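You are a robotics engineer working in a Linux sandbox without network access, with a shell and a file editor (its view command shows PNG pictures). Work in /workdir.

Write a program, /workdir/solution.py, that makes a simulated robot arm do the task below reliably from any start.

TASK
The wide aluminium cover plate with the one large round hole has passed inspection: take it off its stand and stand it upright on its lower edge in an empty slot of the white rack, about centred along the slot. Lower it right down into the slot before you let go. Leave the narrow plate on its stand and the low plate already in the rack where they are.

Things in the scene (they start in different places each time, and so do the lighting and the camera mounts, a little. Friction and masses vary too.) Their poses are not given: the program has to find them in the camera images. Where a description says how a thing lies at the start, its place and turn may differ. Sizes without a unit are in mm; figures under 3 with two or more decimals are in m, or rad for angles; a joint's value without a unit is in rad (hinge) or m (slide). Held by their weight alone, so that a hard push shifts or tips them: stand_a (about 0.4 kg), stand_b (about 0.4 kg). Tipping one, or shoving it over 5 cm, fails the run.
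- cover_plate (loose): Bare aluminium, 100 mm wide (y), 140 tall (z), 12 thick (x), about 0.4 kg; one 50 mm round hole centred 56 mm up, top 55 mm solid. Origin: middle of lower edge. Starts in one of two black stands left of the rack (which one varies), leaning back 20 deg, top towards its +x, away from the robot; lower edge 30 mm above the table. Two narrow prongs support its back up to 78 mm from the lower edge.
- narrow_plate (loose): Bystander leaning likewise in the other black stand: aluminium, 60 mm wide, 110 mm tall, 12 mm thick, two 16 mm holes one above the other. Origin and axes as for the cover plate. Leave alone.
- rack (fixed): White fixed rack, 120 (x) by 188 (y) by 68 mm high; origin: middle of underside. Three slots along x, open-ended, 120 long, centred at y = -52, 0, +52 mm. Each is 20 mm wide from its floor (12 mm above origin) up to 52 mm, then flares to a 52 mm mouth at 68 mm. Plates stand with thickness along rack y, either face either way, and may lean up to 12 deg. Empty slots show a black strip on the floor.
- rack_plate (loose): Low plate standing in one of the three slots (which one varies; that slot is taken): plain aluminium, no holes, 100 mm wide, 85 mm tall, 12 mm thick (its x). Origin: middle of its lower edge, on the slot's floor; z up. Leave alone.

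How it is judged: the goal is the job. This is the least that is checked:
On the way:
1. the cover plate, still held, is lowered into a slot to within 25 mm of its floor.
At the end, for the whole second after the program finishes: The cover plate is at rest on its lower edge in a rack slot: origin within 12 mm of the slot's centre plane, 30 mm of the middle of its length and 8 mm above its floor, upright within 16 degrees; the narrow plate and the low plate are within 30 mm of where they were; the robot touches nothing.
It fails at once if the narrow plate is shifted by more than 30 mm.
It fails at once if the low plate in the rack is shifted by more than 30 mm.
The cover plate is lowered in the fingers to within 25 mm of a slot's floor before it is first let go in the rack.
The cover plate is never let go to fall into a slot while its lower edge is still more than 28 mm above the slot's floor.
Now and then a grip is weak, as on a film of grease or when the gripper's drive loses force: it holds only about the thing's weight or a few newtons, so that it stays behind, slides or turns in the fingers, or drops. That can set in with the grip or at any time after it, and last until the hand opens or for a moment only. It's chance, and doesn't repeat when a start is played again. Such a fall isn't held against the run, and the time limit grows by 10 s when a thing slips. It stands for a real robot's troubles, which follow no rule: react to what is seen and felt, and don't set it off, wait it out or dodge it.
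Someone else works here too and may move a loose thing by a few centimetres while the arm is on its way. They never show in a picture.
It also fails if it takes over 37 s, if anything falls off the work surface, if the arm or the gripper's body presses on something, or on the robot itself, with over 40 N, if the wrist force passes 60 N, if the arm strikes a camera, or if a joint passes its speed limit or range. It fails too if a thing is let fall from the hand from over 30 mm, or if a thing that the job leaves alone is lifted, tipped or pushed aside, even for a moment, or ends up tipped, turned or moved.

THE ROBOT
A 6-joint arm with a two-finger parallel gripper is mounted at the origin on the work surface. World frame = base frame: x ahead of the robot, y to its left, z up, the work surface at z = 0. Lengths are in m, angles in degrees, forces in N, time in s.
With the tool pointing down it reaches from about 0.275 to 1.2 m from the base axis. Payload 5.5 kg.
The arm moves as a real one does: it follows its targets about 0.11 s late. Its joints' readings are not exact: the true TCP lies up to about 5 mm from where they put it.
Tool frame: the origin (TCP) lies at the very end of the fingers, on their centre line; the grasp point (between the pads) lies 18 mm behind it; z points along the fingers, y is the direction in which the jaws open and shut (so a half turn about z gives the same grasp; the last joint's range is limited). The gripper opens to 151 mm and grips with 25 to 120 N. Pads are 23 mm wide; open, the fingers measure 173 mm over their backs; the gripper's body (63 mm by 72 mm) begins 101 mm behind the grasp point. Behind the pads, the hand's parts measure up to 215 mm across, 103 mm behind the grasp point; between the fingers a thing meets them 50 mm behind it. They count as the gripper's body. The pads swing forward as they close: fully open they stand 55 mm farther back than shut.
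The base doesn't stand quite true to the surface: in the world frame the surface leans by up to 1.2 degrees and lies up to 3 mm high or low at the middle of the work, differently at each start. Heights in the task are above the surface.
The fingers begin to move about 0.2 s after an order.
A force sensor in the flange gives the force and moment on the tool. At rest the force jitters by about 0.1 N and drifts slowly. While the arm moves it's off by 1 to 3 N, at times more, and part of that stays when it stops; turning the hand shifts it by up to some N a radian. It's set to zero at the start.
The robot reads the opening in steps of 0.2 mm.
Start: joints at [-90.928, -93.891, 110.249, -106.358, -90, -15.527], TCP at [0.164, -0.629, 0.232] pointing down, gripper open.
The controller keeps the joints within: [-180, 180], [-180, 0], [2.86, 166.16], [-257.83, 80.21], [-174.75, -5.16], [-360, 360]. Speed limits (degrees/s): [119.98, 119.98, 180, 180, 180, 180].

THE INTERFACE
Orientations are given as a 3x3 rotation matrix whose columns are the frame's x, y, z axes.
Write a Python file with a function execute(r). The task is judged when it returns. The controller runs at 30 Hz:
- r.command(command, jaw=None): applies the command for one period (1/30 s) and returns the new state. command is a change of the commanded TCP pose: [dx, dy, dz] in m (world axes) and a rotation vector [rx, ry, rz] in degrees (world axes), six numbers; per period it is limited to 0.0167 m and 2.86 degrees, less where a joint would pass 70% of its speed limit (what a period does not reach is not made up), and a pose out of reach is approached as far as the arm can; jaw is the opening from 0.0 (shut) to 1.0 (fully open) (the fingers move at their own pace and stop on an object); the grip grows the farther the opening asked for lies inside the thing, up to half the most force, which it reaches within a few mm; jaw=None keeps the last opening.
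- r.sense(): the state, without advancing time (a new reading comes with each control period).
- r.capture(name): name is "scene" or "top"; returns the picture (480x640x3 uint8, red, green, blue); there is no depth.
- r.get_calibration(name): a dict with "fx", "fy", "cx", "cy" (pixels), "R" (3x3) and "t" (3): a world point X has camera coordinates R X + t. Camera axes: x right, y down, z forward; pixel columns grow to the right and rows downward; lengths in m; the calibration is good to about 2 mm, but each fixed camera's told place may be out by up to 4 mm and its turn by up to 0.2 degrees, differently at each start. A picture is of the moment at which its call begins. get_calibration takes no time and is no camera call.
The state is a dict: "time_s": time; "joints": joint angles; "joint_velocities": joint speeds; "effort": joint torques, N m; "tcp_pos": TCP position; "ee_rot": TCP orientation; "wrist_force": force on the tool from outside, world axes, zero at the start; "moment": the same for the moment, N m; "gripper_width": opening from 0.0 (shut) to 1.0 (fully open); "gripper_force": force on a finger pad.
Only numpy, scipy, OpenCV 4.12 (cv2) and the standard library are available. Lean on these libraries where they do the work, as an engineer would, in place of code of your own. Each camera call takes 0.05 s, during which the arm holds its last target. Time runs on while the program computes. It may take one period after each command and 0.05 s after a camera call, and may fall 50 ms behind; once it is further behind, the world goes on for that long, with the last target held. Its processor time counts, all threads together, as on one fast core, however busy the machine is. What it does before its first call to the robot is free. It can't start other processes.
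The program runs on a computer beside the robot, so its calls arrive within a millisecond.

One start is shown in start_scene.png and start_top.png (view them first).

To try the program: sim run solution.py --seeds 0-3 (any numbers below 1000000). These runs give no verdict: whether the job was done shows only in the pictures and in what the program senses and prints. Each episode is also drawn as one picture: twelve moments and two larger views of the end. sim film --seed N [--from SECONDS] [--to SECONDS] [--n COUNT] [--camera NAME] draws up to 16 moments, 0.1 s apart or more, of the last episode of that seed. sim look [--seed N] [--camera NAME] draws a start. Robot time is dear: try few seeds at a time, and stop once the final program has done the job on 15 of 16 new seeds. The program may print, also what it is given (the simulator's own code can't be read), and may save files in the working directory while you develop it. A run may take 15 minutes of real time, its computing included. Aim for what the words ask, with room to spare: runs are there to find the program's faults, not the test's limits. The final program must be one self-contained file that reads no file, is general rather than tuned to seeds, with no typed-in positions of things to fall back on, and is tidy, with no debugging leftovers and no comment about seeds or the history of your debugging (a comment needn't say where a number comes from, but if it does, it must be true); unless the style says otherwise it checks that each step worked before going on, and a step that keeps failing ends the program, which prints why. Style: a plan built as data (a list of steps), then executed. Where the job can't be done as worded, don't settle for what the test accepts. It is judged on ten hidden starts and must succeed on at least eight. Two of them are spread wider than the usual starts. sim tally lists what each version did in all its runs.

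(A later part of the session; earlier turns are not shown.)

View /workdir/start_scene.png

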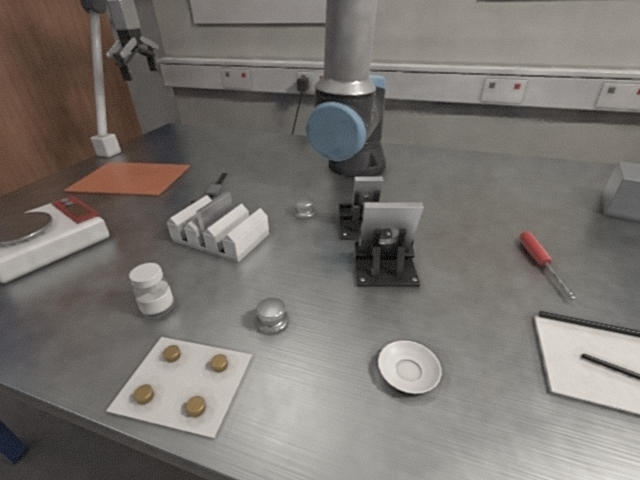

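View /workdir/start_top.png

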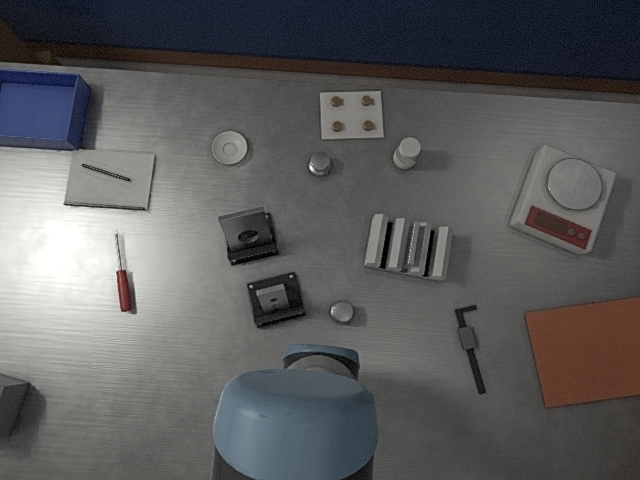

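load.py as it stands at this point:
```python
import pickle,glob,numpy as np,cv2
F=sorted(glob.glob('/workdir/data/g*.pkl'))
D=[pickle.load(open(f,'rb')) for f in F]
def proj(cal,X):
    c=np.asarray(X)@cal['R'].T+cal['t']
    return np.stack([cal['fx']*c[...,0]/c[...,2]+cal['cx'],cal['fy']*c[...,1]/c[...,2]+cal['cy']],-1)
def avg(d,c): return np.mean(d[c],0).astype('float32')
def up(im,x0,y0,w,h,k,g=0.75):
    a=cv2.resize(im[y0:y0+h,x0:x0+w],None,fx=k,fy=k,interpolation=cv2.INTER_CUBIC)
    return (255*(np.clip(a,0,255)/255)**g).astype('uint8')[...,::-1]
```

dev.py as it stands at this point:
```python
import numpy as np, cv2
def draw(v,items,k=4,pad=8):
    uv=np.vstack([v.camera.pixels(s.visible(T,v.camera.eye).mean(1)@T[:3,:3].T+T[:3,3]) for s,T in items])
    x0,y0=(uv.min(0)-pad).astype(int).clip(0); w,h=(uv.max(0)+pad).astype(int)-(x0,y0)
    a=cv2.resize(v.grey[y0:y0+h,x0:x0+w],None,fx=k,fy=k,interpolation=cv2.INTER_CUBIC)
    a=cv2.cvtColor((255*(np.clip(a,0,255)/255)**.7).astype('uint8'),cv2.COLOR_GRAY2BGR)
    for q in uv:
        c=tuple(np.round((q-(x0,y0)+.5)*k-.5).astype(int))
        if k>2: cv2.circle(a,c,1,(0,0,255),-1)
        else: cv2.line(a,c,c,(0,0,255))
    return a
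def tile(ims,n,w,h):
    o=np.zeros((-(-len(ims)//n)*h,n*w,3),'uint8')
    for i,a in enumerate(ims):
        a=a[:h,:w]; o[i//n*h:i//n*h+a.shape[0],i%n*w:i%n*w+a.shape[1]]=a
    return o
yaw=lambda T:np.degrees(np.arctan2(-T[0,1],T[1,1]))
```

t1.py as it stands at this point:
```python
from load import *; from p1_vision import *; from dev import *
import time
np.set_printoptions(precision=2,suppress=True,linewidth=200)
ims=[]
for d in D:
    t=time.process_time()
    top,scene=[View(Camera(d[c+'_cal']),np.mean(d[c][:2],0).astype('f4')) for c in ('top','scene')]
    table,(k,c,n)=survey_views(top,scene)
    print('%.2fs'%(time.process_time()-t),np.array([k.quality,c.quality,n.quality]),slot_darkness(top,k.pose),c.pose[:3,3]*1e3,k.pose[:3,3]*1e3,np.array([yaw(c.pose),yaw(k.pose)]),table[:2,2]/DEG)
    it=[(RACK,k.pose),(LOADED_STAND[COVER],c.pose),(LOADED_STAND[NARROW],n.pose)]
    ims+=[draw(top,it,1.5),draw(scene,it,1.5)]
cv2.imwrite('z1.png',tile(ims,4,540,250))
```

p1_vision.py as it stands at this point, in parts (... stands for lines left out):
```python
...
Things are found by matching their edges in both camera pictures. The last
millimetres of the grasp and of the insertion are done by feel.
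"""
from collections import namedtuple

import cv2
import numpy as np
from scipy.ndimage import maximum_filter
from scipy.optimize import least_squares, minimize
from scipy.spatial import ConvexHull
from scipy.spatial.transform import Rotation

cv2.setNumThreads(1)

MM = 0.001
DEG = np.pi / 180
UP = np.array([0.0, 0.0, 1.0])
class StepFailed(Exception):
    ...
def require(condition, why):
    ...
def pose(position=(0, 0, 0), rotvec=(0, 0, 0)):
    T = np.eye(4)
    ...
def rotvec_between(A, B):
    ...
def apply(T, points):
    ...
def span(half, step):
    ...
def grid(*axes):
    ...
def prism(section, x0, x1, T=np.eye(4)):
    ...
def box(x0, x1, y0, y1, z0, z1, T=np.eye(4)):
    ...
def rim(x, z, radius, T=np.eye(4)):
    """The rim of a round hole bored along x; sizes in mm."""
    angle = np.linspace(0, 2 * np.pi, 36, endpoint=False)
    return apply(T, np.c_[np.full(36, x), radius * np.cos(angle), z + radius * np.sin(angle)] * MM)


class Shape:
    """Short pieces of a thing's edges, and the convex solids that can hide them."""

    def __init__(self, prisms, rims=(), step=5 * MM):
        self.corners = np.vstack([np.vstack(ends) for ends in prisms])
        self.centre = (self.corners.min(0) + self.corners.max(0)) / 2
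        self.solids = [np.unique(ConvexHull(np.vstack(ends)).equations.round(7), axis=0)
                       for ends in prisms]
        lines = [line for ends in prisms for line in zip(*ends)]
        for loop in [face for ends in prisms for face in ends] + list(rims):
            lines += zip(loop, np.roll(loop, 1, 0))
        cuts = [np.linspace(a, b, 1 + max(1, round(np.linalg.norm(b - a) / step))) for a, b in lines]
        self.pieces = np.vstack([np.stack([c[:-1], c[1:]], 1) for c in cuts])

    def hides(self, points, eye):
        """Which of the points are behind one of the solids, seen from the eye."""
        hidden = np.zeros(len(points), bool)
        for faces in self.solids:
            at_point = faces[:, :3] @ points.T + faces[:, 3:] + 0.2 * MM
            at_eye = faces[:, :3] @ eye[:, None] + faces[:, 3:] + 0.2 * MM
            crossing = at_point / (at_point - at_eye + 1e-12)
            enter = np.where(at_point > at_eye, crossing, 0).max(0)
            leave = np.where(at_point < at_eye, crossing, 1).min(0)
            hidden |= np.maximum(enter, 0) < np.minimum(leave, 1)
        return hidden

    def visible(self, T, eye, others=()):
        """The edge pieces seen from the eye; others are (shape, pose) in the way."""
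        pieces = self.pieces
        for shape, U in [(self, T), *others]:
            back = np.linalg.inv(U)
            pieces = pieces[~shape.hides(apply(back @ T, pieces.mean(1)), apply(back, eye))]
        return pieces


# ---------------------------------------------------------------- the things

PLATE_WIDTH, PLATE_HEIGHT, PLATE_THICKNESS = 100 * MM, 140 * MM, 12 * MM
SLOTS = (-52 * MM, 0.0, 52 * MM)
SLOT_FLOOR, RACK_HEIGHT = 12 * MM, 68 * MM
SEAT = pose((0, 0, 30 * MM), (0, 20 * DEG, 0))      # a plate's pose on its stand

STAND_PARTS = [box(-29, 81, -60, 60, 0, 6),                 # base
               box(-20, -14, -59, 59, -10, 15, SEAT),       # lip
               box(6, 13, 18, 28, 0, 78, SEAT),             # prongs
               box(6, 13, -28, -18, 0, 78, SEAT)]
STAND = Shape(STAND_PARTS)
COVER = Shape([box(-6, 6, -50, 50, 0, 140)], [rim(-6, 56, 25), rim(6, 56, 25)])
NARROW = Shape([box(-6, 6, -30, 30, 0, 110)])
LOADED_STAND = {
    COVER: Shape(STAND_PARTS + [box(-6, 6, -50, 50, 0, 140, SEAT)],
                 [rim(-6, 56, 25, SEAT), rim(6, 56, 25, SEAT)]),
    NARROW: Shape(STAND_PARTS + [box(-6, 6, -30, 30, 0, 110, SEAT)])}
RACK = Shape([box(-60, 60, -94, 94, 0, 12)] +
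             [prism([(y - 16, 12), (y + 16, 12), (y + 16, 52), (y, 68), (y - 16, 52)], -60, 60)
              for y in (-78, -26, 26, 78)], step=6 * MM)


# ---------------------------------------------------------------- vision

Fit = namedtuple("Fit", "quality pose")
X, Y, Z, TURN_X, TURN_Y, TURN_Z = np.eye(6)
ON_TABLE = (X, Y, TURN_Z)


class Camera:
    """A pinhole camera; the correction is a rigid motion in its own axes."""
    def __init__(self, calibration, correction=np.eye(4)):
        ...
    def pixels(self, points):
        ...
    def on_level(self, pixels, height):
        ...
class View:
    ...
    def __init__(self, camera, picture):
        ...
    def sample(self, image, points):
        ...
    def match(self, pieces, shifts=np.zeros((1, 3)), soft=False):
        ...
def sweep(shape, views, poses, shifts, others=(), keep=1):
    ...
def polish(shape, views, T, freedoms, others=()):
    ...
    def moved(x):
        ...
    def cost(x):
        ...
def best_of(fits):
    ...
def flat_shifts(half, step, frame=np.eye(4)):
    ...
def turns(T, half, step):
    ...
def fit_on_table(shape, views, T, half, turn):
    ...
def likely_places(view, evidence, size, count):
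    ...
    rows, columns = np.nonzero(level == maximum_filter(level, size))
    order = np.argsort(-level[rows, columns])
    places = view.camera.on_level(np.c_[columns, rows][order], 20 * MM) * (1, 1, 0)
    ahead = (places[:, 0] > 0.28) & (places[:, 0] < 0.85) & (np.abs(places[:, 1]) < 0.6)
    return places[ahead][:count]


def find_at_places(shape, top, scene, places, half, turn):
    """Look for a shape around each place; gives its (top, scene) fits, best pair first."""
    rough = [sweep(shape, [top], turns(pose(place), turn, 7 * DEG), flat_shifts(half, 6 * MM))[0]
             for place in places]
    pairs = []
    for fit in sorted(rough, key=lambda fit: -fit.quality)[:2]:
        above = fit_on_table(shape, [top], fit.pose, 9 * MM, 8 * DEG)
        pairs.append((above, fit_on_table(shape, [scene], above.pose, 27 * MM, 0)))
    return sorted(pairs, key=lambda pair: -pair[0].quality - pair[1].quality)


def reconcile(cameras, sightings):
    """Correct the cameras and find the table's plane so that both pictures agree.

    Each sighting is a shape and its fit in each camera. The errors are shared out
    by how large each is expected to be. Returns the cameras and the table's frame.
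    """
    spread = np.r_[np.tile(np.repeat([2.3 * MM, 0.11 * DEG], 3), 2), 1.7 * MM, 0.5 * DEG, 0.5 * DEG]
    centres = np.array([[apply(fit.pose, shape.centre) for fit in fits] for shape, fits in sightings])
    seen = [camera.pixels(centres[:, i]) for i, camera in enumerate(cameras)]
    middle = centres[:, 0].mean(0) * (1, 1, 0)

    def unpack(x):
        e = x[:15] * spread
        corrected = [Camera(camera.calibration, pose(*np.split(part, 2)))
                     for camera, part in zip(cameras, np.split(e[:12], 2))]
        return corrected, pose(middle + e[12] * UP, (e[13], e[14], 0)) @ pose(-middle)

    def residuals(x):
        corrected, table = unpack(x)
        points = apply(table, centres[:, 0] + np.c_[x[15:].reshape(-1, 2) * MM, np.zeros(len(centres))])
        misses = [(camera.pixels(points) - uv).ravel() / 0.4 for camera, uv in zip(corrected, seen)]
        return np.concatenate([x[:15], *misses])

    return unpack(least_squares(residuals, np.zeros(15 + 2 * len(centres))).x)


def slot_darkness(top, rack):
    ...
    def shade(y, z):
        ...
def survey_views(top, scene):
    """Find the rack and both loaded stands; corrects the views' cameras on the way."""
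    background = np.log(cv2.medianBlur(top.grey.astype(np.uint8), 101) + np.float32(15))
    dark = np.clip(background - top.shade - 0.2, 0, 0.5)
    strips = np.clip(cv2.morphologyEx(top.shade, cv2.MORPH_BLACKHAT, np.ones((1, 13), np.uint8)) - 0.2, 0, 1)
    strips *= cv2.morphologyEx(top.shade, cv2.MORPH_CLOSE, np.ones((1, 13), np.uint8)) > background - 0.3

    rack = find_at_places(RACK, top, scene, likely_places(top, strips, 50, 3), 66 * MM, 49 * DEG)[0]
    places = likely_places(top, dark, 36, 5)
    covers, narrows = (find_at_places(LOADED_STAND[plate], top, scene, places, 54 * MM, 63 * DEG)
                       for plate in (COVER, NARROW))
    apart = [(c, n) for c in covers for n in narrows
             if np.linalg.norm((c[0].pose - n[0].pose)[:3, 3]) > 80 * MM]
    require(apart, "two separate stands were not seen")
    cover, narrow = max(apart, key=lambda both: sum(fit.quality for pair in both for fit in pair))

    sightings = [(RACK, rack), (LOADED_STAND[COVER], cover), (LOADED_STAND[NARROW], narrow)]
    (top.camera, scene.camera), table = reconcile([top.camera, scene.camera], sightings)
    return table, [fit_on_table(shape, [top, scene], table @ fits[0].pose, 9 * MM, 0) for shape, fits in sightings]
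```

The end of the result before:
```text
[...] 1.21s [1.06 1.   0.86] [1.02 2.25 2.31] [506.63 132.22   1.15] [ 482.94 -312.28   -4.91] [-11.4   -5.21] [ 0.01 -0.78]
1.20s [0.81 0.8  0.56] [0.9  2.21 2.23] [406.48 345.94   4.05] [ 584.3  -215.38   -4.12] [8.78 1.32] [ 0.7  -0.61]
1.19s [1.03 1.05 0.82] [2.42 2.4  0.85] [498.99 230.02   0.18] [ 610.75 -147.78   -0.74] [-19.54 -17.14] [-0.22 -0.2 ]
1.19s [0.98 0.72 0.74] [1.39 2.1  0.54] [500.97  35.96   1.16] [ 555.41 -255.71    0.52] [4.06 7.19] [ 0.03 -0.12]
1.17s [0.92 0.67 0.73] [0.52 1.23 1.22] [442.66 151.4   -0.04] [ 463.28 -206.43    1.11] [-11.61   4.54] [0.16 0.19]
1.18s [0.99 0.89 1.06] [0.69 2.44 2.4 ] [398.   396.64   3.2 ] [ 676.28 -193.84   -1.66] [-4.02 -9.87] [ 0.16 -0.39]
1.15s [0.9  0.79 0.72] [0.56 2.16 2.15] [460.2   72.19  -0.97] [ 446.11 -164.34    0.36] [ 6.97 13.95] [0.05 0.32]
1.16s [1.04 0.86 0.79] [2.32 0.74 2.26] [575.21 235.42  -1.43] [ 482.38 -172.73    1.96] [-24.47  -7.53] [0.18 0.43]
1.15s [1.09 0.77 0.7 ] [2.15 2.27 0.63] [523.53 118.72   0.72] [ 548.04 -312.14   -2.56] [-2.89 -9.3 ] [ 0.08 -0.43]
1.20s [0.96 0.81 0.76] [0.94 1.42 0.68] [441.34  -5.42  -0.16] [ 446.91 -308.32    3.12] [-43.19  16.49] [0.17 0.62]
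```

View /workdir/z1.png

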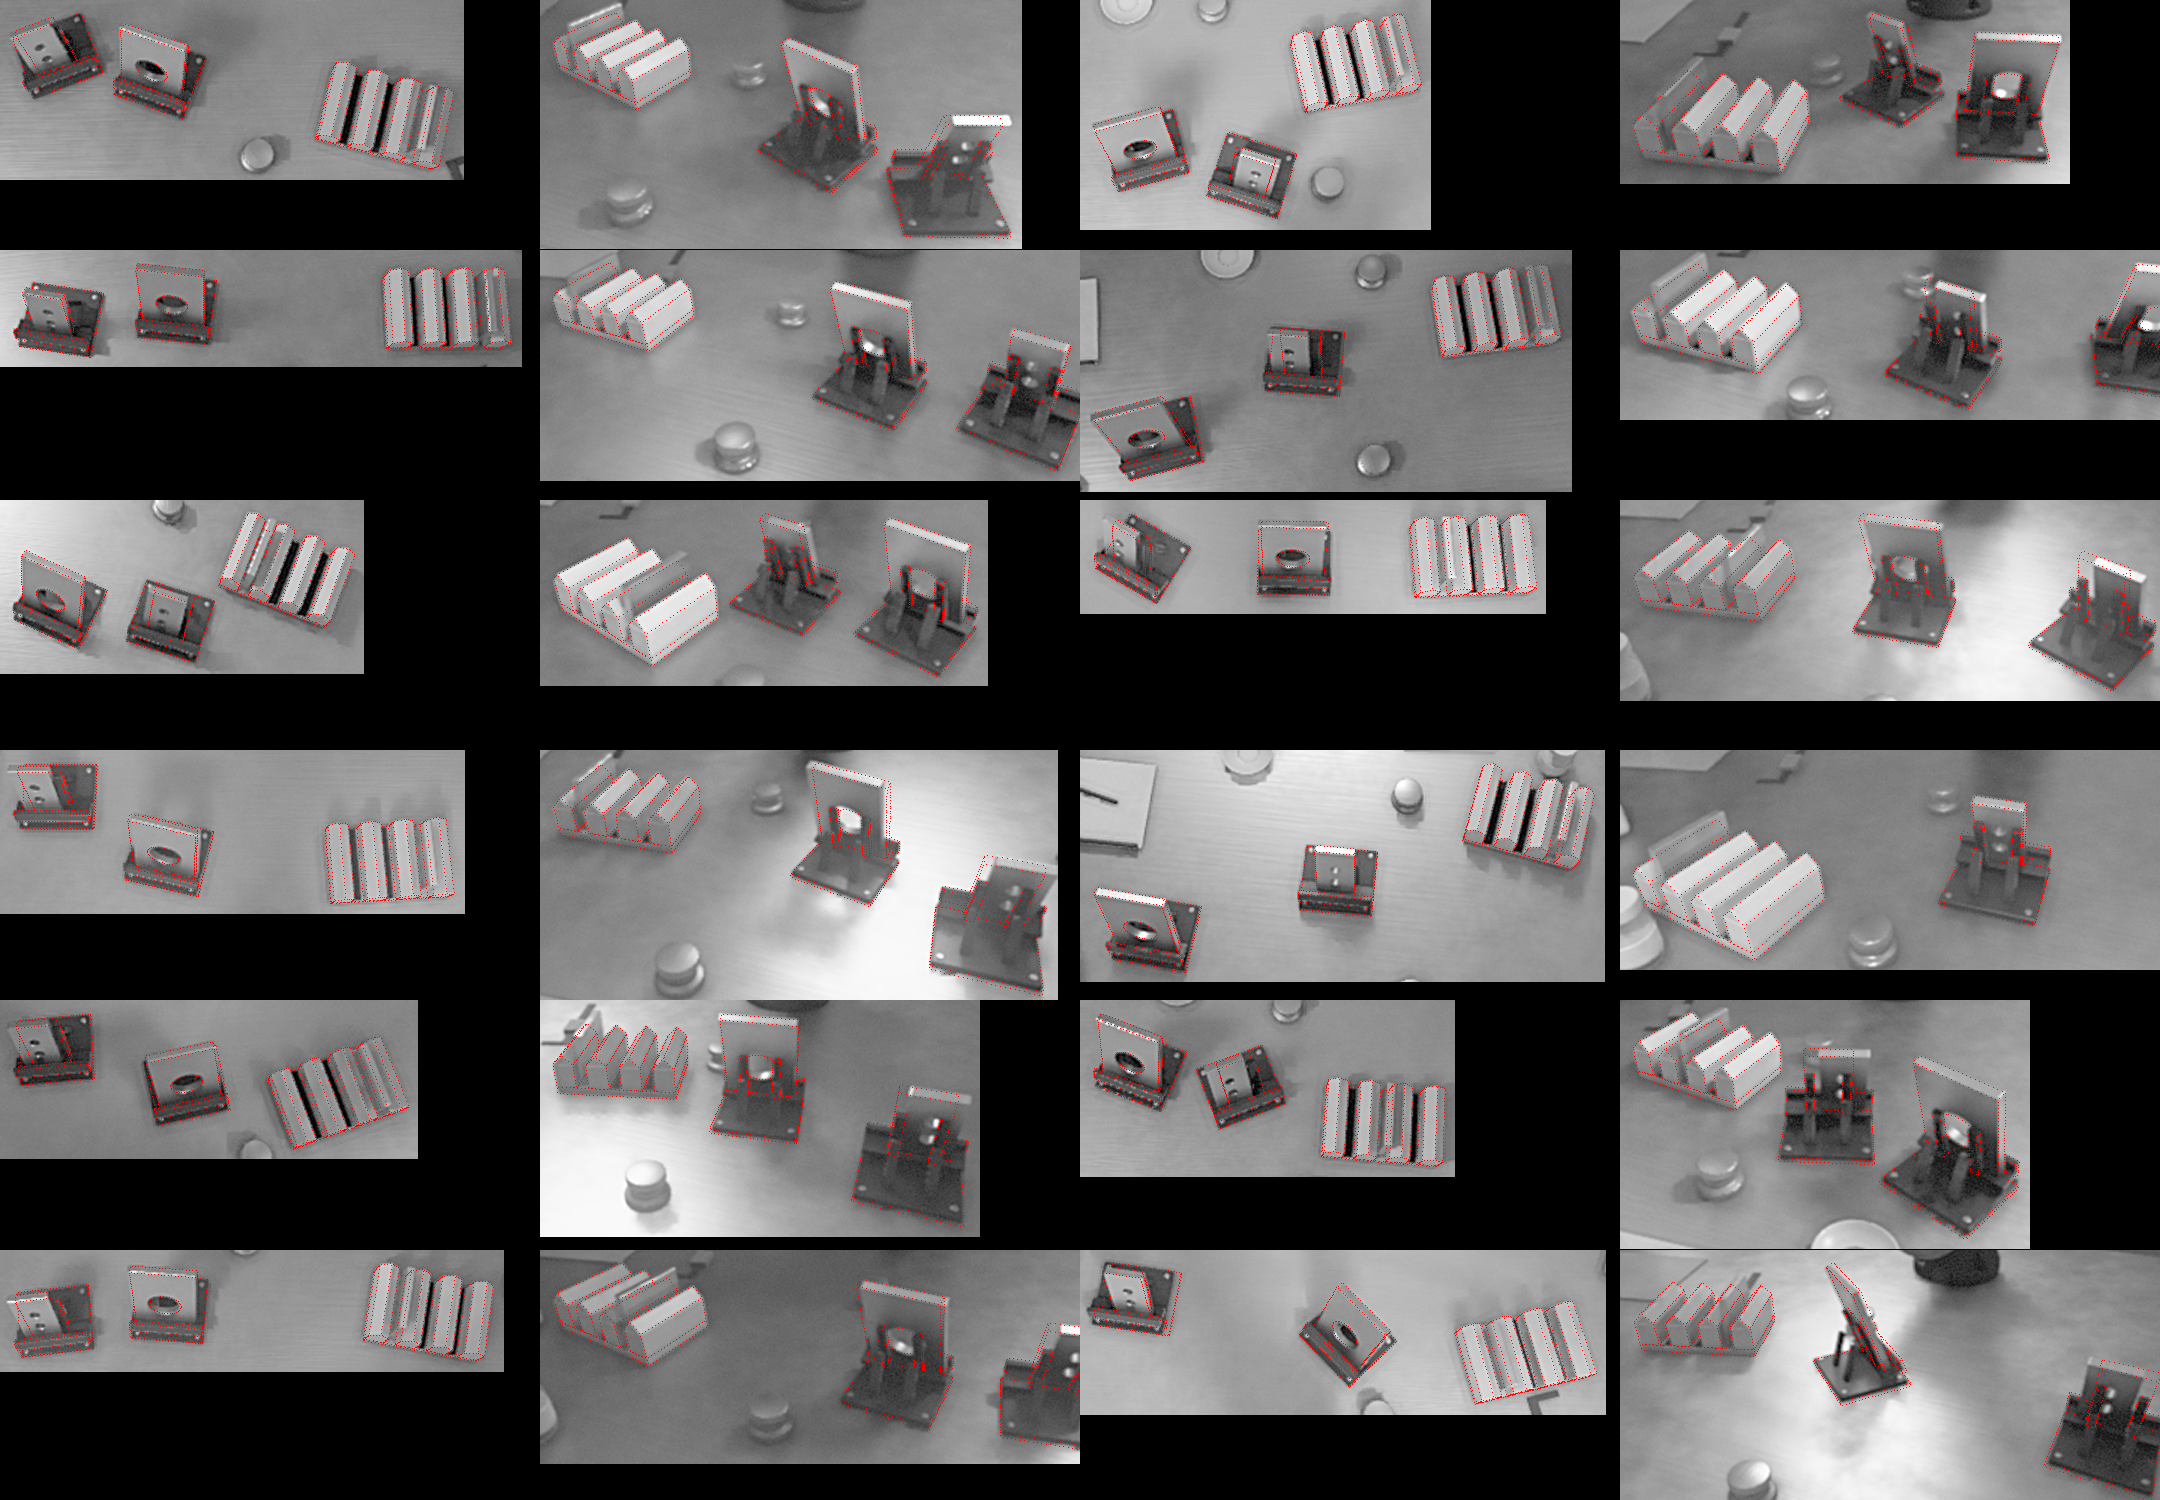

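```bash
cd /workdir; python - <<'E'
s=open('p1_vision.py').read()
s=s.replace('''    def __init__(self, prisms, rims=(), step=5 * MM):''','''    def __init__(self, prisms, rims=(), screens=(), step=5 * MM):''')
s=s.replace('''                       for ends in prisms]
        lines''','''                       for ends in [*prisms, *screens]]
        lines''')
a=s.index('STAND_PARTS = '); b=s.index('RACK = Shape')
s=s[:a]+'''STAND = Shape([box(-29, 81, -60, 60, 0, 6),                 # base
               box(-20, -14, -59, 59, -10, 15, SEAT),       # lip
               box(6, 13, 18, 28, 0, 78, SEAT),             # prongs
               box(6, 13, -28, -18, 0, 78, SEAT)],
              screens=[box(-6, 6, -36, 36, 0, 110, SEAT)])  # what either plate hides
COVER = Shape([box(-6, 6, -50, 50, 0, 140)], [rim(-6, 56, 25), rim(6, 56, 25)])
NARROW = Shape([box(-6, 6, -30, 30, 0, 110)])
LOW = Shape([box(-6, 6, -50, 50, 0, 85)])
'''+s[b:]
a=s.index('def find_at_places'); b=s.index('def reconcile')
s=s[:a]+'''def find_at_places(shape, top, scene, places, half, turn, count):
    """Look for count things of a shape around the places; gives their (top, scene) fits."""
    rough = [sweep(shape, [top], turns(pose(place), turn, 6 * DEG), flat_shifts(half, 5 * MM))[0]
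             for place in places]
    pairs = []
    for fit in rough:
        above = fit_on_table(shape, [top], fit.pose, 6 * MM, 4 * DEG)
        pairs.append((above, fit_on_table(shape, [scene], above.pose, 27 * MM, 0)))
    found = []
    for pair in sorted(pairs, key=lambda pair: -pair[0].quality - pair[1].quality):
        if all(np.linalg.norm((pair[0].pose - other[0].pose)[:3, 3]) > 80 * MM for other in found):
            found.append(pair)
    require(len(found) >= count, "the rack or a stand was not seen")
    return found[:count]


def fit_on_stand(plate, views, stand):
    """The pose of a plate leaning on a stand, anywhere along its shelf."""
    shifts = grid(span(3 * MM, 1.5 * MM), span(45 * MM, 1.5 * MM), [0]) @ stand[:3, :3].T
    rough, = sweep(plate, views, [stand @ SEAT], shifts)
    return polish(plate, views, rough.pose, (X, Y, TURN_Z))


'''+s[b:]
a=s.index('    rack = find_at_places')
s=s[:a]+'''    racks = find_at_places(RACK, top, scene, likely_places(top, strips, 50, 3), 65 * MM, 48 * DEG, 1)
    stands = find_at_places(STAND, top, scene, likely_places(top, dark, 36, 5), 45 * MM, 66 * DEG, 2)
    sightings = list(zip((RACK, STAND, STAND), racks + stands))
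    (top.camera, scene.camera), table = reconcile([top.camera, scene.camera], sightings)
    return table, [fit_on_table(shape, [top, scene], table @ fits[0].pose, 9 * MM, 0) for shape, fits in sightings]
'''
open('p1_vision.py','w').write(s)
E
cat > t1.py <<'E'
from load import *; from p1_vision import *; from dev import *
import time
np.set_printoptions(precision=2,suppress=True,linewidth=220)
ims=[]
for d in D:
    t=time.process_time()
    V=top,scene=[View(Camera(d[c+'_cal']),np.mean(d[c][:2],0).astype('f4')) for c in ('top','scene')]
    table,(k,a,b)=survey_views(top,scene)
    f=[[fit_on_stand(p,V,s.pose) for p in (COVER,NARROW)] for s in (a,b)]
    if f[0][0].quality+f[1][1].quality<f[1][0].quality+f[0][1].quality: a,b=b,a; f=f[::-1]
    c=f[0][0]
    print('%.2fs'%(time.process_time()-t),np.array([k.quality,a.quality,b.quality]),np.array([[x.quality for x in y] for y in f]).ravel(),(np.linalg.inv(a.pose)@c.pose)[:3,3]*1e3,c.pose[:3,3]*1e3,np.array([yaw(c.pose),yaw(a.pose),yaw(k.pose)]))
    it=[(COVER,c.pose),(STAND,a.pose),(STAND,b.pose),(NARROW,f[1][1].pose)]
    ims+=[draw(top,it,2.5),draw(scene,it,2)]
cv2.imwrite('z1.png',tile(ims,4,520,300))
E
OMP_NUM_THREADS=1 python t1.py
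```

View /workdir/z1.png

```text
1.19s [0.93 0.61 0.87] [0.12 0.11 0.21 0.87] [-1.41 28.21 29.97] [ 597.38 -492.72   25.77] [-19.85 -20.38 -16.17]
1.18s [1.06 0.88 0.97] [1.04 0.77 0.38 1.07] [ 5.04  3.69 29.26] [436.78 182.15  30.  ] [13.65 12.96  8.78]
1.07s [1.04 0.74 0.96] [0.98 0.29 0.29 0.81] [-1.35  0.1  29.94] [505.45 131.66  30.39] [-10.9  -11.76  -5.18]
1.13s [1.12 0.84 0.72] [1.06 0.59 0.29 1.03] [-0.92  2.73 29.79] [407.55 346.98  34.74] [9.34 8.85 1.78]
1.15s [1.03 0.87 0.95] [1.12 0.48 0.5  0.97] [-0.17 -0.7  30.06] [498.85 229.63  30.58] [-20.03 -19.58 -17.11]
1.17s [1.   0.82 0.96] [0.79 0.34 0.19 0.89] [ 1.66  6.21 29.94] [501.85  41.36  31.05] [4.74 4.07 7.02]
1.20s [0.98 0.88 0.96] [0.88 0.45 0.21 0.77] [ 1.06 -7.66 30.16] [442.39 145.45  30.88] [-12.26 -12.     4.65]
1.20s [0.99 0.92 1.09] [1.11 0.49 0.23 1.01] [-0.23 -4.02 30.08] [398.   394.93  33.35] [-3.93 -4.24 -9.82]
1.20s [0.89 0.88 0.91] [0.94 0.46 0.27 0.67] [-0.99 -4.36 30.36] [459.37  70.    29.28] [ 7.67  7.47 14.1 ]
0.90s [1.04 0.73 0.88] [0.75 0.29 0.29 0.97] [ 3.6   1.93 29.78] [579.74 236.63  30.08] [-24.88 -24.92  -7.6 ]
0.78s [1.08 0.78 0.85] [0.97 0.52 0.27 0.81] [-1.83  4.52 30.12] [522.55 121.52  30.24] [-2.3  -2.67 -9.35]
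0.79s [0.99 0.97 0.95] [1.   0.69 0.26 1.05] [-0.18 -4.31 30.07] [431.61 -12.83  29.63] [-43.06 -42.64  16.45]
```

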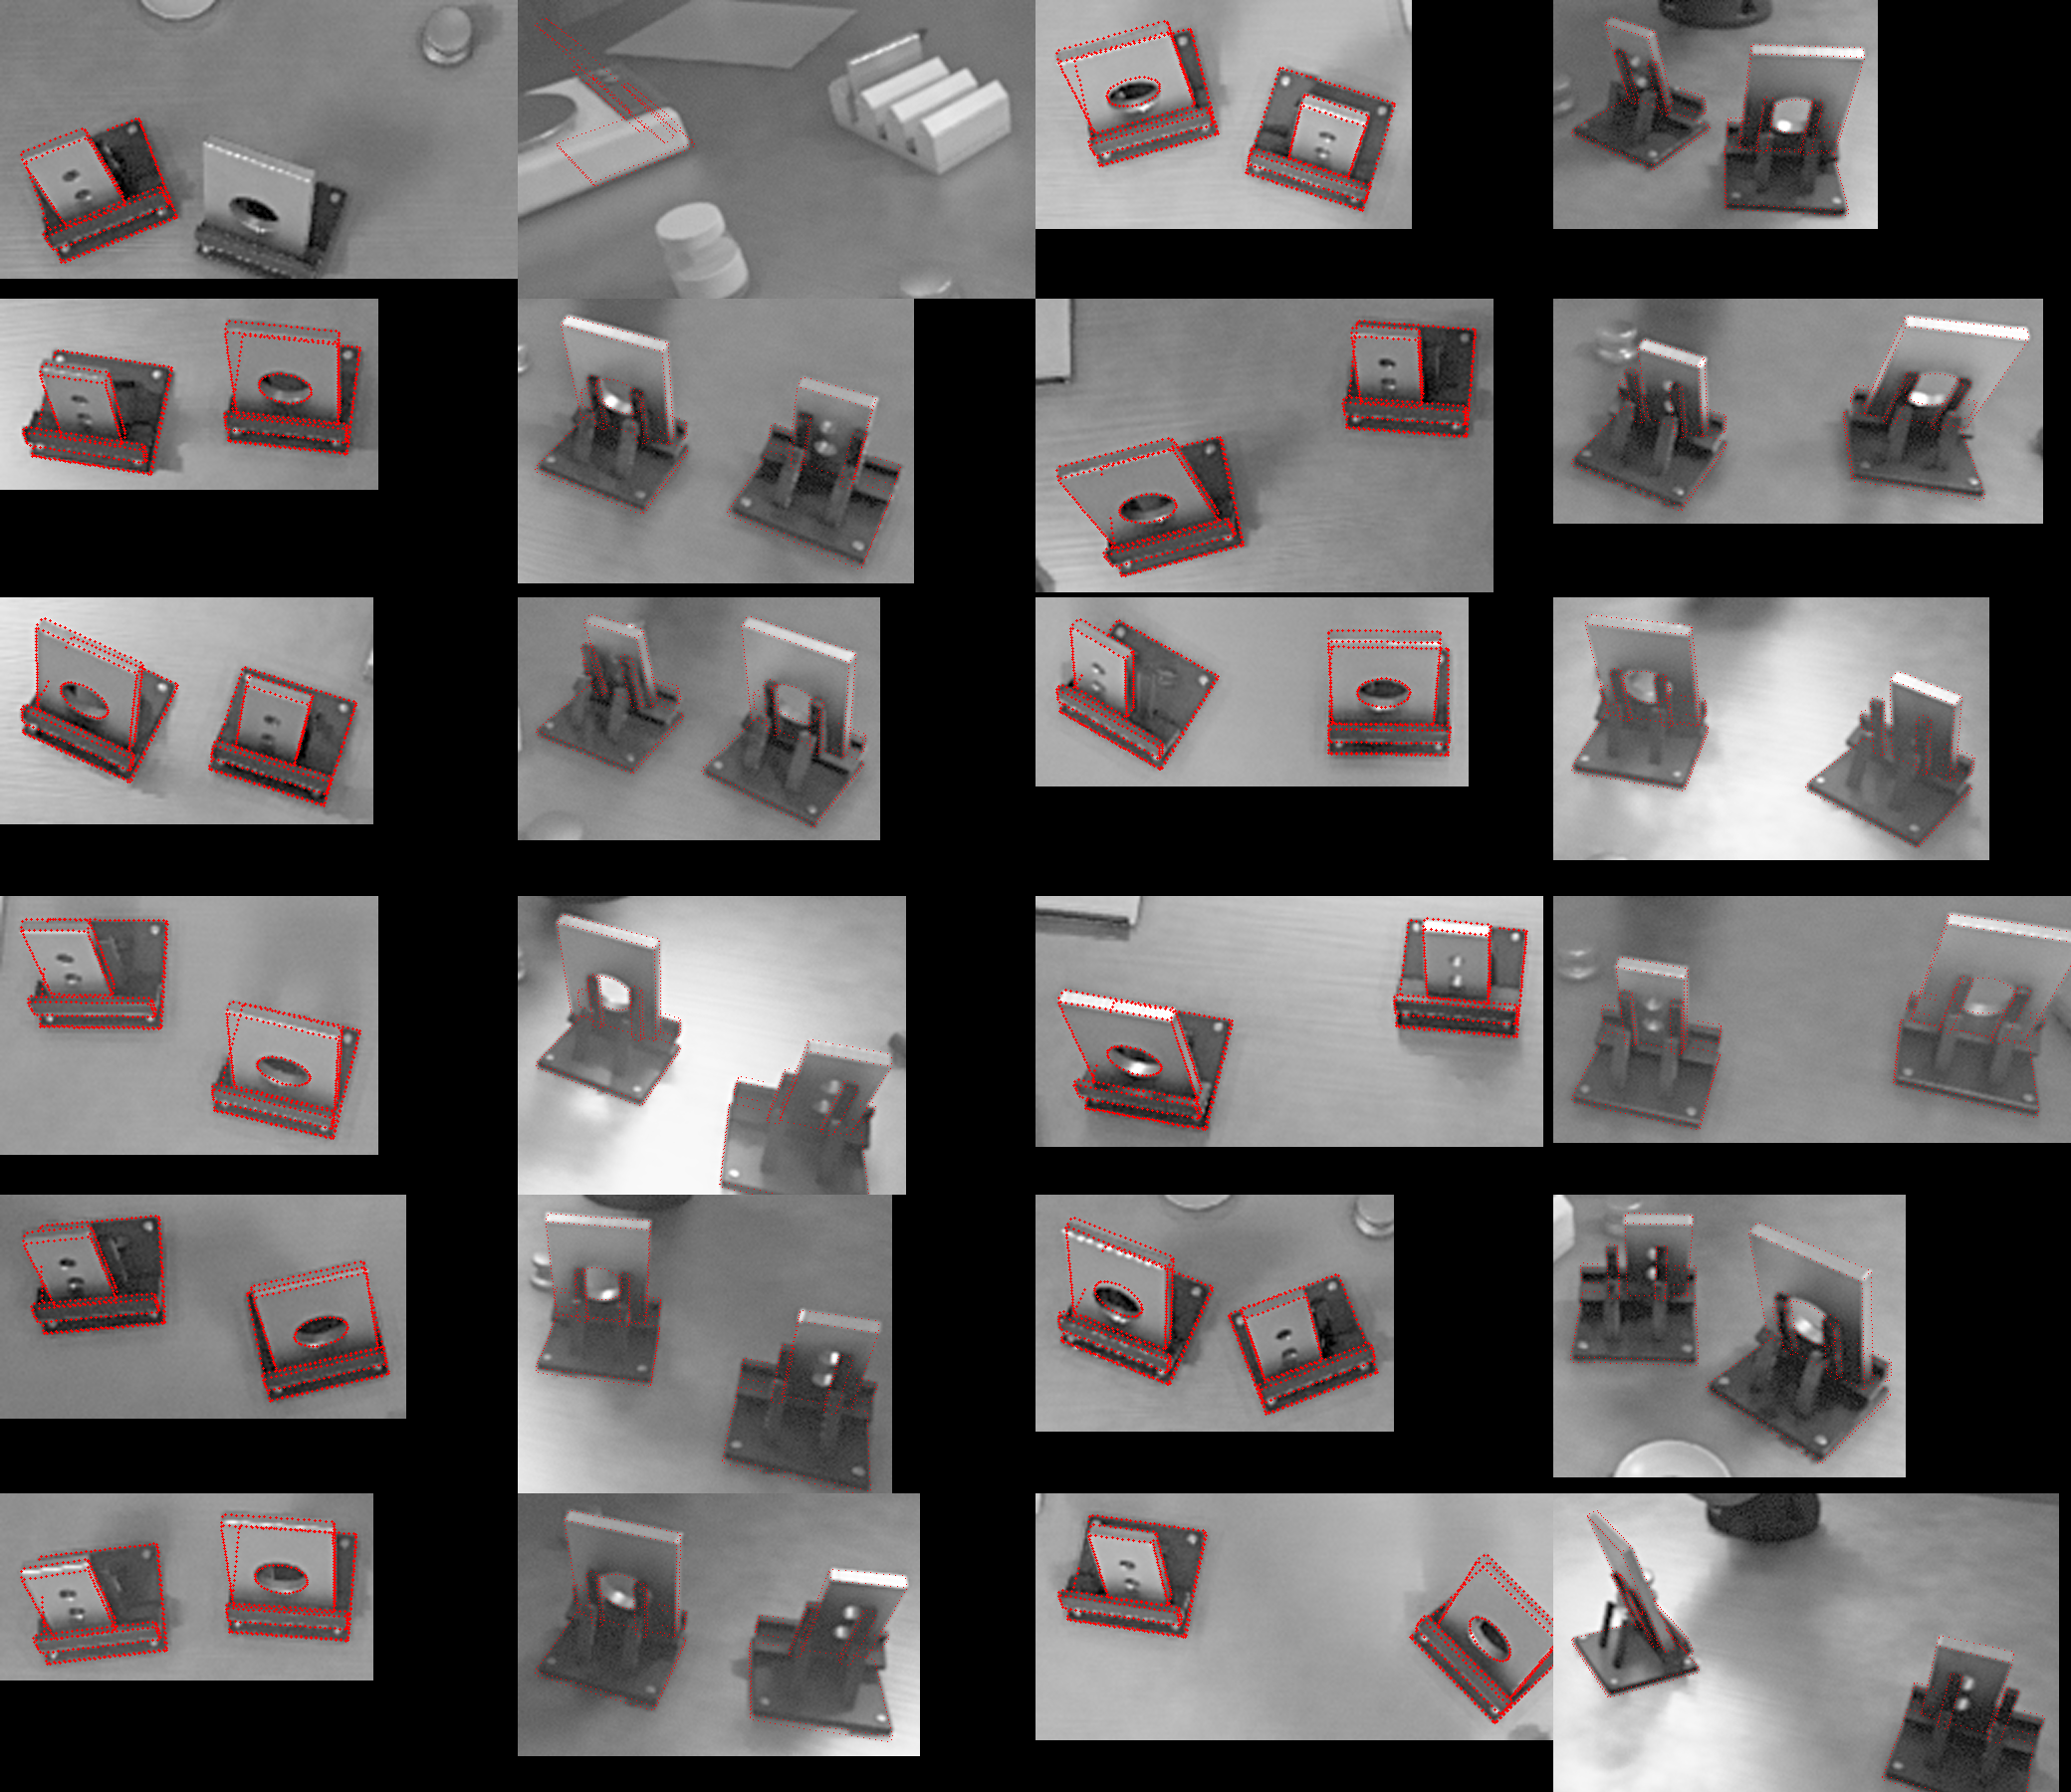

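```bash
cd /workdir; python - <<'E'
s=open('p1_vision.py').read()
s=s.replace('''rims=(), screens=(), step''','''rims=(), step''').replace("[*prisms, *screens]","prisms")
s=s.replace('''0, 78, SEAT)],
              screens=[box(-6, 6, -36, 36, 0, 110, SEAT)])  # what either plate hides''','0, 78, SEAT)])')
s=s.replace("import maximum_filter","import maximum_filter, maximum_filter1d")
s=s.replace('Fit = namedtuple("Fit", "quality pose")','Fit = namedtuple("Fit", "quality pose stand", defaults=[None])')
a=s.index('def sweep'); b=s.index('def reconcile')
s=s[:a]+'''class Outline:
    """The edges of a shape that each view can see while it is near a given pose."""

    def __init__(self, shape, views, T, others=()):
        self.seen = [(view, shape.visible(T, view.camera.eye, others)) for view in views]

    def match(self, T, shifts=np.zeros((1, 3)), soft=False):
        found, expected = zip(*(view.match(apply(T, pieces), shifts, soft) for view, pieces in self.seen))
        return sum(found), sum(expected) + 1


def best_of(fits):
    return max(fits, key=lambda fit: fit.quality)


def flat_shifts(half, step):
    return grid(span(half, step), span(half, step), [0])


def turns(T, half, step):
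    return [T @ pose(rotvec=(0, 0, angle)) for angle in span(half, step)]


def nudge(T, shape, motion):
    """Move a shape about its centre; motion is in its own axes, in steps of about a pixel."""
    return T @ pose(shape.centre + motion[:3] * 1.5 * MM, motion[3:] * 1.2 * DEG) @ pose(-shape.centre)


def climb(outlines, place, n):
    """Maximise the match over n numbers that place() turns into a pose for each outline."""
    def cost(x):
        found, expected = zip(*(outline.match(T) for outline, T in zip(outlines, place(x))))
        return -sum(found)[0] / sum(expected)

    best = minimize(cost, np.zeros(n), method="Nelder-Mead", options=dict(
        initial_simplex=np.r_[np.zeros((1, n)), np.eye(n)], xatol=0.15, fatol=0.004, maxfev=40 * n))
    return Fit(-best.fun, *place(best.x))


def sweep(shape, views, poses, shifts, others=()):
    """Try every pose with every shift; returns each pose at its best shift, best first."""
    fits = []
    for T in poses:
        found, expected = Outline(shape, views, T, others).match(T, shifts, soft=True)
        fits.append(Fit(found.max() / expected, pose(shifts[found.argmax()]) @ T))
    return sorted(fits, key=lambda fit: -fit.quality)


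def polish(shape, views, T, freedoms, others=()):
    """The best match near T, moving only along the given freedoms."""
    return climb([Outline(shape, views, T, others)],
                 lambda x: [nudge(T, shape, x @ np.array(freedoms))], len(freedoms))


def fit_rack(views, T, half, turn):
    """The rack's pose within the given distance and turn of T."""
    if half > 30 * MM:
        rough = sweep(RACK, views, turns(T, turn, 6 * DEG), flat_shifts(half, 5 * MM))[0]
        return fit_rack(views, rough.pose, 6 * MM, 3 * DEG)
    rough = sweep(RACK, views, turns(T, turn, 3 * DEG), flat_shifts(half, 3 * MM))[0]
    return polish(RACK, views, rough.pose, ON_TABLE)


def fit_on_stand(plate, views, T, half, turn):
    """The poses of a plate and of its stand, which is within the given distance and turn of T."""
    def outlines(seat, stand):
        return Outline(plate, views, seat, [(STAND, stand)]), Outline(STAND, views, stand, [(plate, seat)])

    step = 4 * MM if half > 30 * MM else 2 * MM
    xs, ys = span(half, step), span(half + 12 * MM, step)
    slack = round(24 * MM / step)               # the plate may sit anywhere along the shelf
    seen, fits = outlines(T @ SEAT, T), []
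    for U in turns(T, turn, step * 1.25 * DEG / MM):
        shifts = grid(xs, ys, [0]) @ U[:3, :3].T
        on_plate, on_stand = (outline.match(V, shifts, soft=True)[0].reshape(len(xs), -1)
                              for outline, V in zip(seen, (U @ SEAT, U)))
        total = on_stand + maximum_filter1d(on_plate, 2 * slack + 1, axis=1)
        i, j = np.unravel_index(total.argmax(), total.shape)
        k = np.where(np.abs(np.arange(len(ys)) - j) <= slack, on_plate[i], -np.inf).argmax()
        fits.append(Fit(total.max(), U @ pose((xs[i], ys[k], 0)) @ SEAT, U @ pose((xs[i], ys[j], 0))))
    rough = best_of(fits)
    if half > 30 * MM:
        return fit_on_stand(plate, views, rough.stand, 8 * MM, 5 * DEG)
    offset = (np.linalg.inv(rough.stand) @ rough.pose)[1, 3]

    def place(x):
        stand = nudge(rough.stand, STAND, x[:3] @ np.array(ON_TABLE))
        return stand @ pose((0, offset + (x[3] - x[1]) * 1.5 * MM, 0)) @ SEAT, stand

    return climb(outlines(rough.pose, rough.stand), place, 4)


def likely_places(view, evidence, size):
    """Places in front of the robot where the evidence, averaged over size pixels, peaks."""
    level = cv2.GaussianBlur(evidence, (0, 0), size / 3)
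    rows, columns = np.nonzero((level == maximum_filter(level, size)) & (level > 0.01))
    order = np.argsort(-level[rows, columns])
    places = view.camera.on_level(np.c_[columns, rows][order], 20 * MM) * (1, 1, 0)
    return places[(places[:, 0] > 0.28) & (places[:, 0] < 0.85) & (np.abs(places[:, 1]) < 0.6)]


'''+s[b:]
s=s.replace('''    centres = np.array([[apply(fit.pose, shape.centre) for fit in fits] for shape, fits in sightings])''','''    centres = np.array([[apply(fit.pose, shape.centre) for fit in fits] for shape, fits in sightings])''')
a=s.index('    racks = find_at_places')
s=s[:a]+'''    racks = [fit_rack([top], pose(place), 65 * MM, 48 * DEG) for place in likely_places(top, strips, 50)[:3]]
    require(racks and best_of(racks).quality > 0.6, "the rack was not seen")
    rack = best_of(racks)

    places = [place for place in likely_places(top, dark, 36) if place[1] > rack.pose[1, 3] + 0.1][:3]
    covers, narrows = ([fit_on_stand(plate, [top], pose(place), 44 * MM, 60 * DEG) for place in places]
                       for plate in (COVER, NARROW))
    pairs = [(c, n) for c in covers for n in narrows if np.linalg.norm((c.stand - n.stand)[:3, 3]) > 80 * MM]
    require(pairs, "two stands were not seen")
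    cover, narrow = max(pairs, key=lambda pair: pair[0].quality + pair[1].quality)
    print(np.array([[f.quality for f in x] for x in (covers,narrows)]).tolist().__repr__()[:0],np.array([[f.quality for f in x] for x in (covers,narrows)]).ravel(),end=' ')

    (top.camera, scene.camera), table = reconcile([top.camera, scene.camera], [
        (RACK, [rack, fit_rack([scene], rack.pose, 27 * MM, 0)]),
        (COVER, [cover, fit_on_stand(COVER, [scene], cover.stand, 26 * MM, 0)]),
        (NARROW, [narrow, fit_on_stand(NARROW, [scene], narrow.stand, 26 * MM, 0)])])
    both = [top, scene]
    return (table, fit_rack(both, table @ rack.pose, 9 * MM, 0),
            fit_on_stand(COVER, both, table @ cover.stand, 10 * MM, 2.5 * DEG),
            fit_on_stand(NARROW, both, table @ narrow.stand, 10 * MM, 2.5 * DEG))
'''
open('p1_vision.py','w').write(s)
E
cat > t1.py <<'E'
from load import *; from p1_vision import *; from dev import *
import time
np.set_printoptions(precision=2,suppress=True,linewidth=220)
ims=[]
for d in D:
    t=time.process_time()
    V=top,scene=[View(Camera(d[c+'_cal']),np.mean(d[c][:2],0).astype('f4')) for c in ('top','scene')]
    table,k,c,n=survey_views(top,scene)
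    t=time.process_time()-t
    alone=[fit_on_stand(COVER,[v],c.stand@pose((.02,-.02,0),(0,0,.1)),48*MM,20*DEG) for v in V]
    print('%.2fs'%t,np.array([k.quality,c.quality,n.quality]),c.pose[:3,3]*1e3,np.array([yaw(c.pose),yaw(k.pose)]),*[np.r_[(a.pose-c.pose)[:2,3]*1e3,yaw(a.pose)-yaw(c.pose)].round(1) for a in alone])
    it=[(COVER,c.pose),(STAND,c.stand),(STAND,n.stand),(NARROW,n.pose)]
    ims+=[draw(top,it,2.5),draw(scene,it,2.1)]
cv2.imwrite('z1.png',tile(ims,4,500,280))
E
OMP_NUM_THREADS=1 python t1.py
```

View /workdir/z1.png

```text
 [0.57 0.95 0.54 0.95 0.71 0.49] 1.24s [1.09 0.9  0.83] [500.04 143.96  32.83] [-21.06 -16.08] [0.1 0.3 0.3] [ 1.3  0.4 -0. ]
 [1.08 1.1  0.31 0.84 1.27 0.33] 1.03s [1.05 1.   1.01] [432.74 180.63  29.  ] [13.2   8.73] [-0.1  0.1 -0.2] [ 0.2 -0.4  0.4]
 [0.72 1.12 0.54 1.08 0.71 0.53] 1.08s [1.06 1.01 0.89] [507.31 132.19  31.1 ] [-11.56  -5.21] [-0.   0.1 -0. ] [ 0.2  0.3 -0.1]
 [0.69 1.14 0.45 1.07 0.8  0.45] 1.04s [1.1  1.02 0.81] [407.91 347.15  34.49] [8.9  1.89] [ 0.2 -0.   0.2] [-1.4 -0.1  0.2]
 [1.2  0.95 0.36 0.85 1.15 0.36] 1.05s [1.03 1.07 0.95] [498.46 229.18  30.09] [-19.37 -17.07] [ 0.2  0.  -0.2] [-0.4 -0.2  0.3]
 [0.94 1.   0.6  1.07 0.68 0.48] 1.08s [1.   0.91 0.9 ] [500.48  40.87  30.98] [3.85 7.01] [ 0.   0.3 -0.1] [ 0.8 -0.   0.3]
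 [0.75 0.93 0.49 0.98 0.74 0.57] 0.98s [0.97 0.91 0.86] [441.3  145.41  30.51] [-12.22   4.66] [0.5 0.  0.1] [-2.5 -0.7  0.4]
 [0.88 1.33 0.57 1.36 0.97 0.53] 1.06s [0.98 1.02 1.06] [398.16 394.96  32.94] [-4.32 -9.76] [ 0.5 -0.3  0.3] [-1.8  0.6  0.3]
 [0.73 1.1  0.44 1.02 0.78 0.38] 1.27s [0.89 0.95 0.86] [458.78  69.63  29.06] [ 7.82 13.94] [ 0.   0.2 -0.5] [-1.9 -0.8  0.5]
 [0.87 0.89 0.4  1.13 0.71 0.42] 1.26s [1.05 0.86 0.87] [575.34 235.71  28.85] [-24.39  -7.51] [ 0.2  0.1 -0.4] [-0.  -0.3  0.3]
 [0.69 1.05 0.54 0.95 0.76 0.48] 1.27s [1.1  0.93 0.85] [523.98 121.92  30.69] [-2.67 -9.39] [-0.4 -0.1 -0.3] [1.7 1.3 0.1]
 [1.22 0.86 0.47 0.83 1.27 0.48] 1.29s [1.   1.05 0.99] [431.34 -12.73  29.17] [-42.83  16.5 ] [-0.  -0.1 -0. ] [-0.   0.2 -0.3]
```

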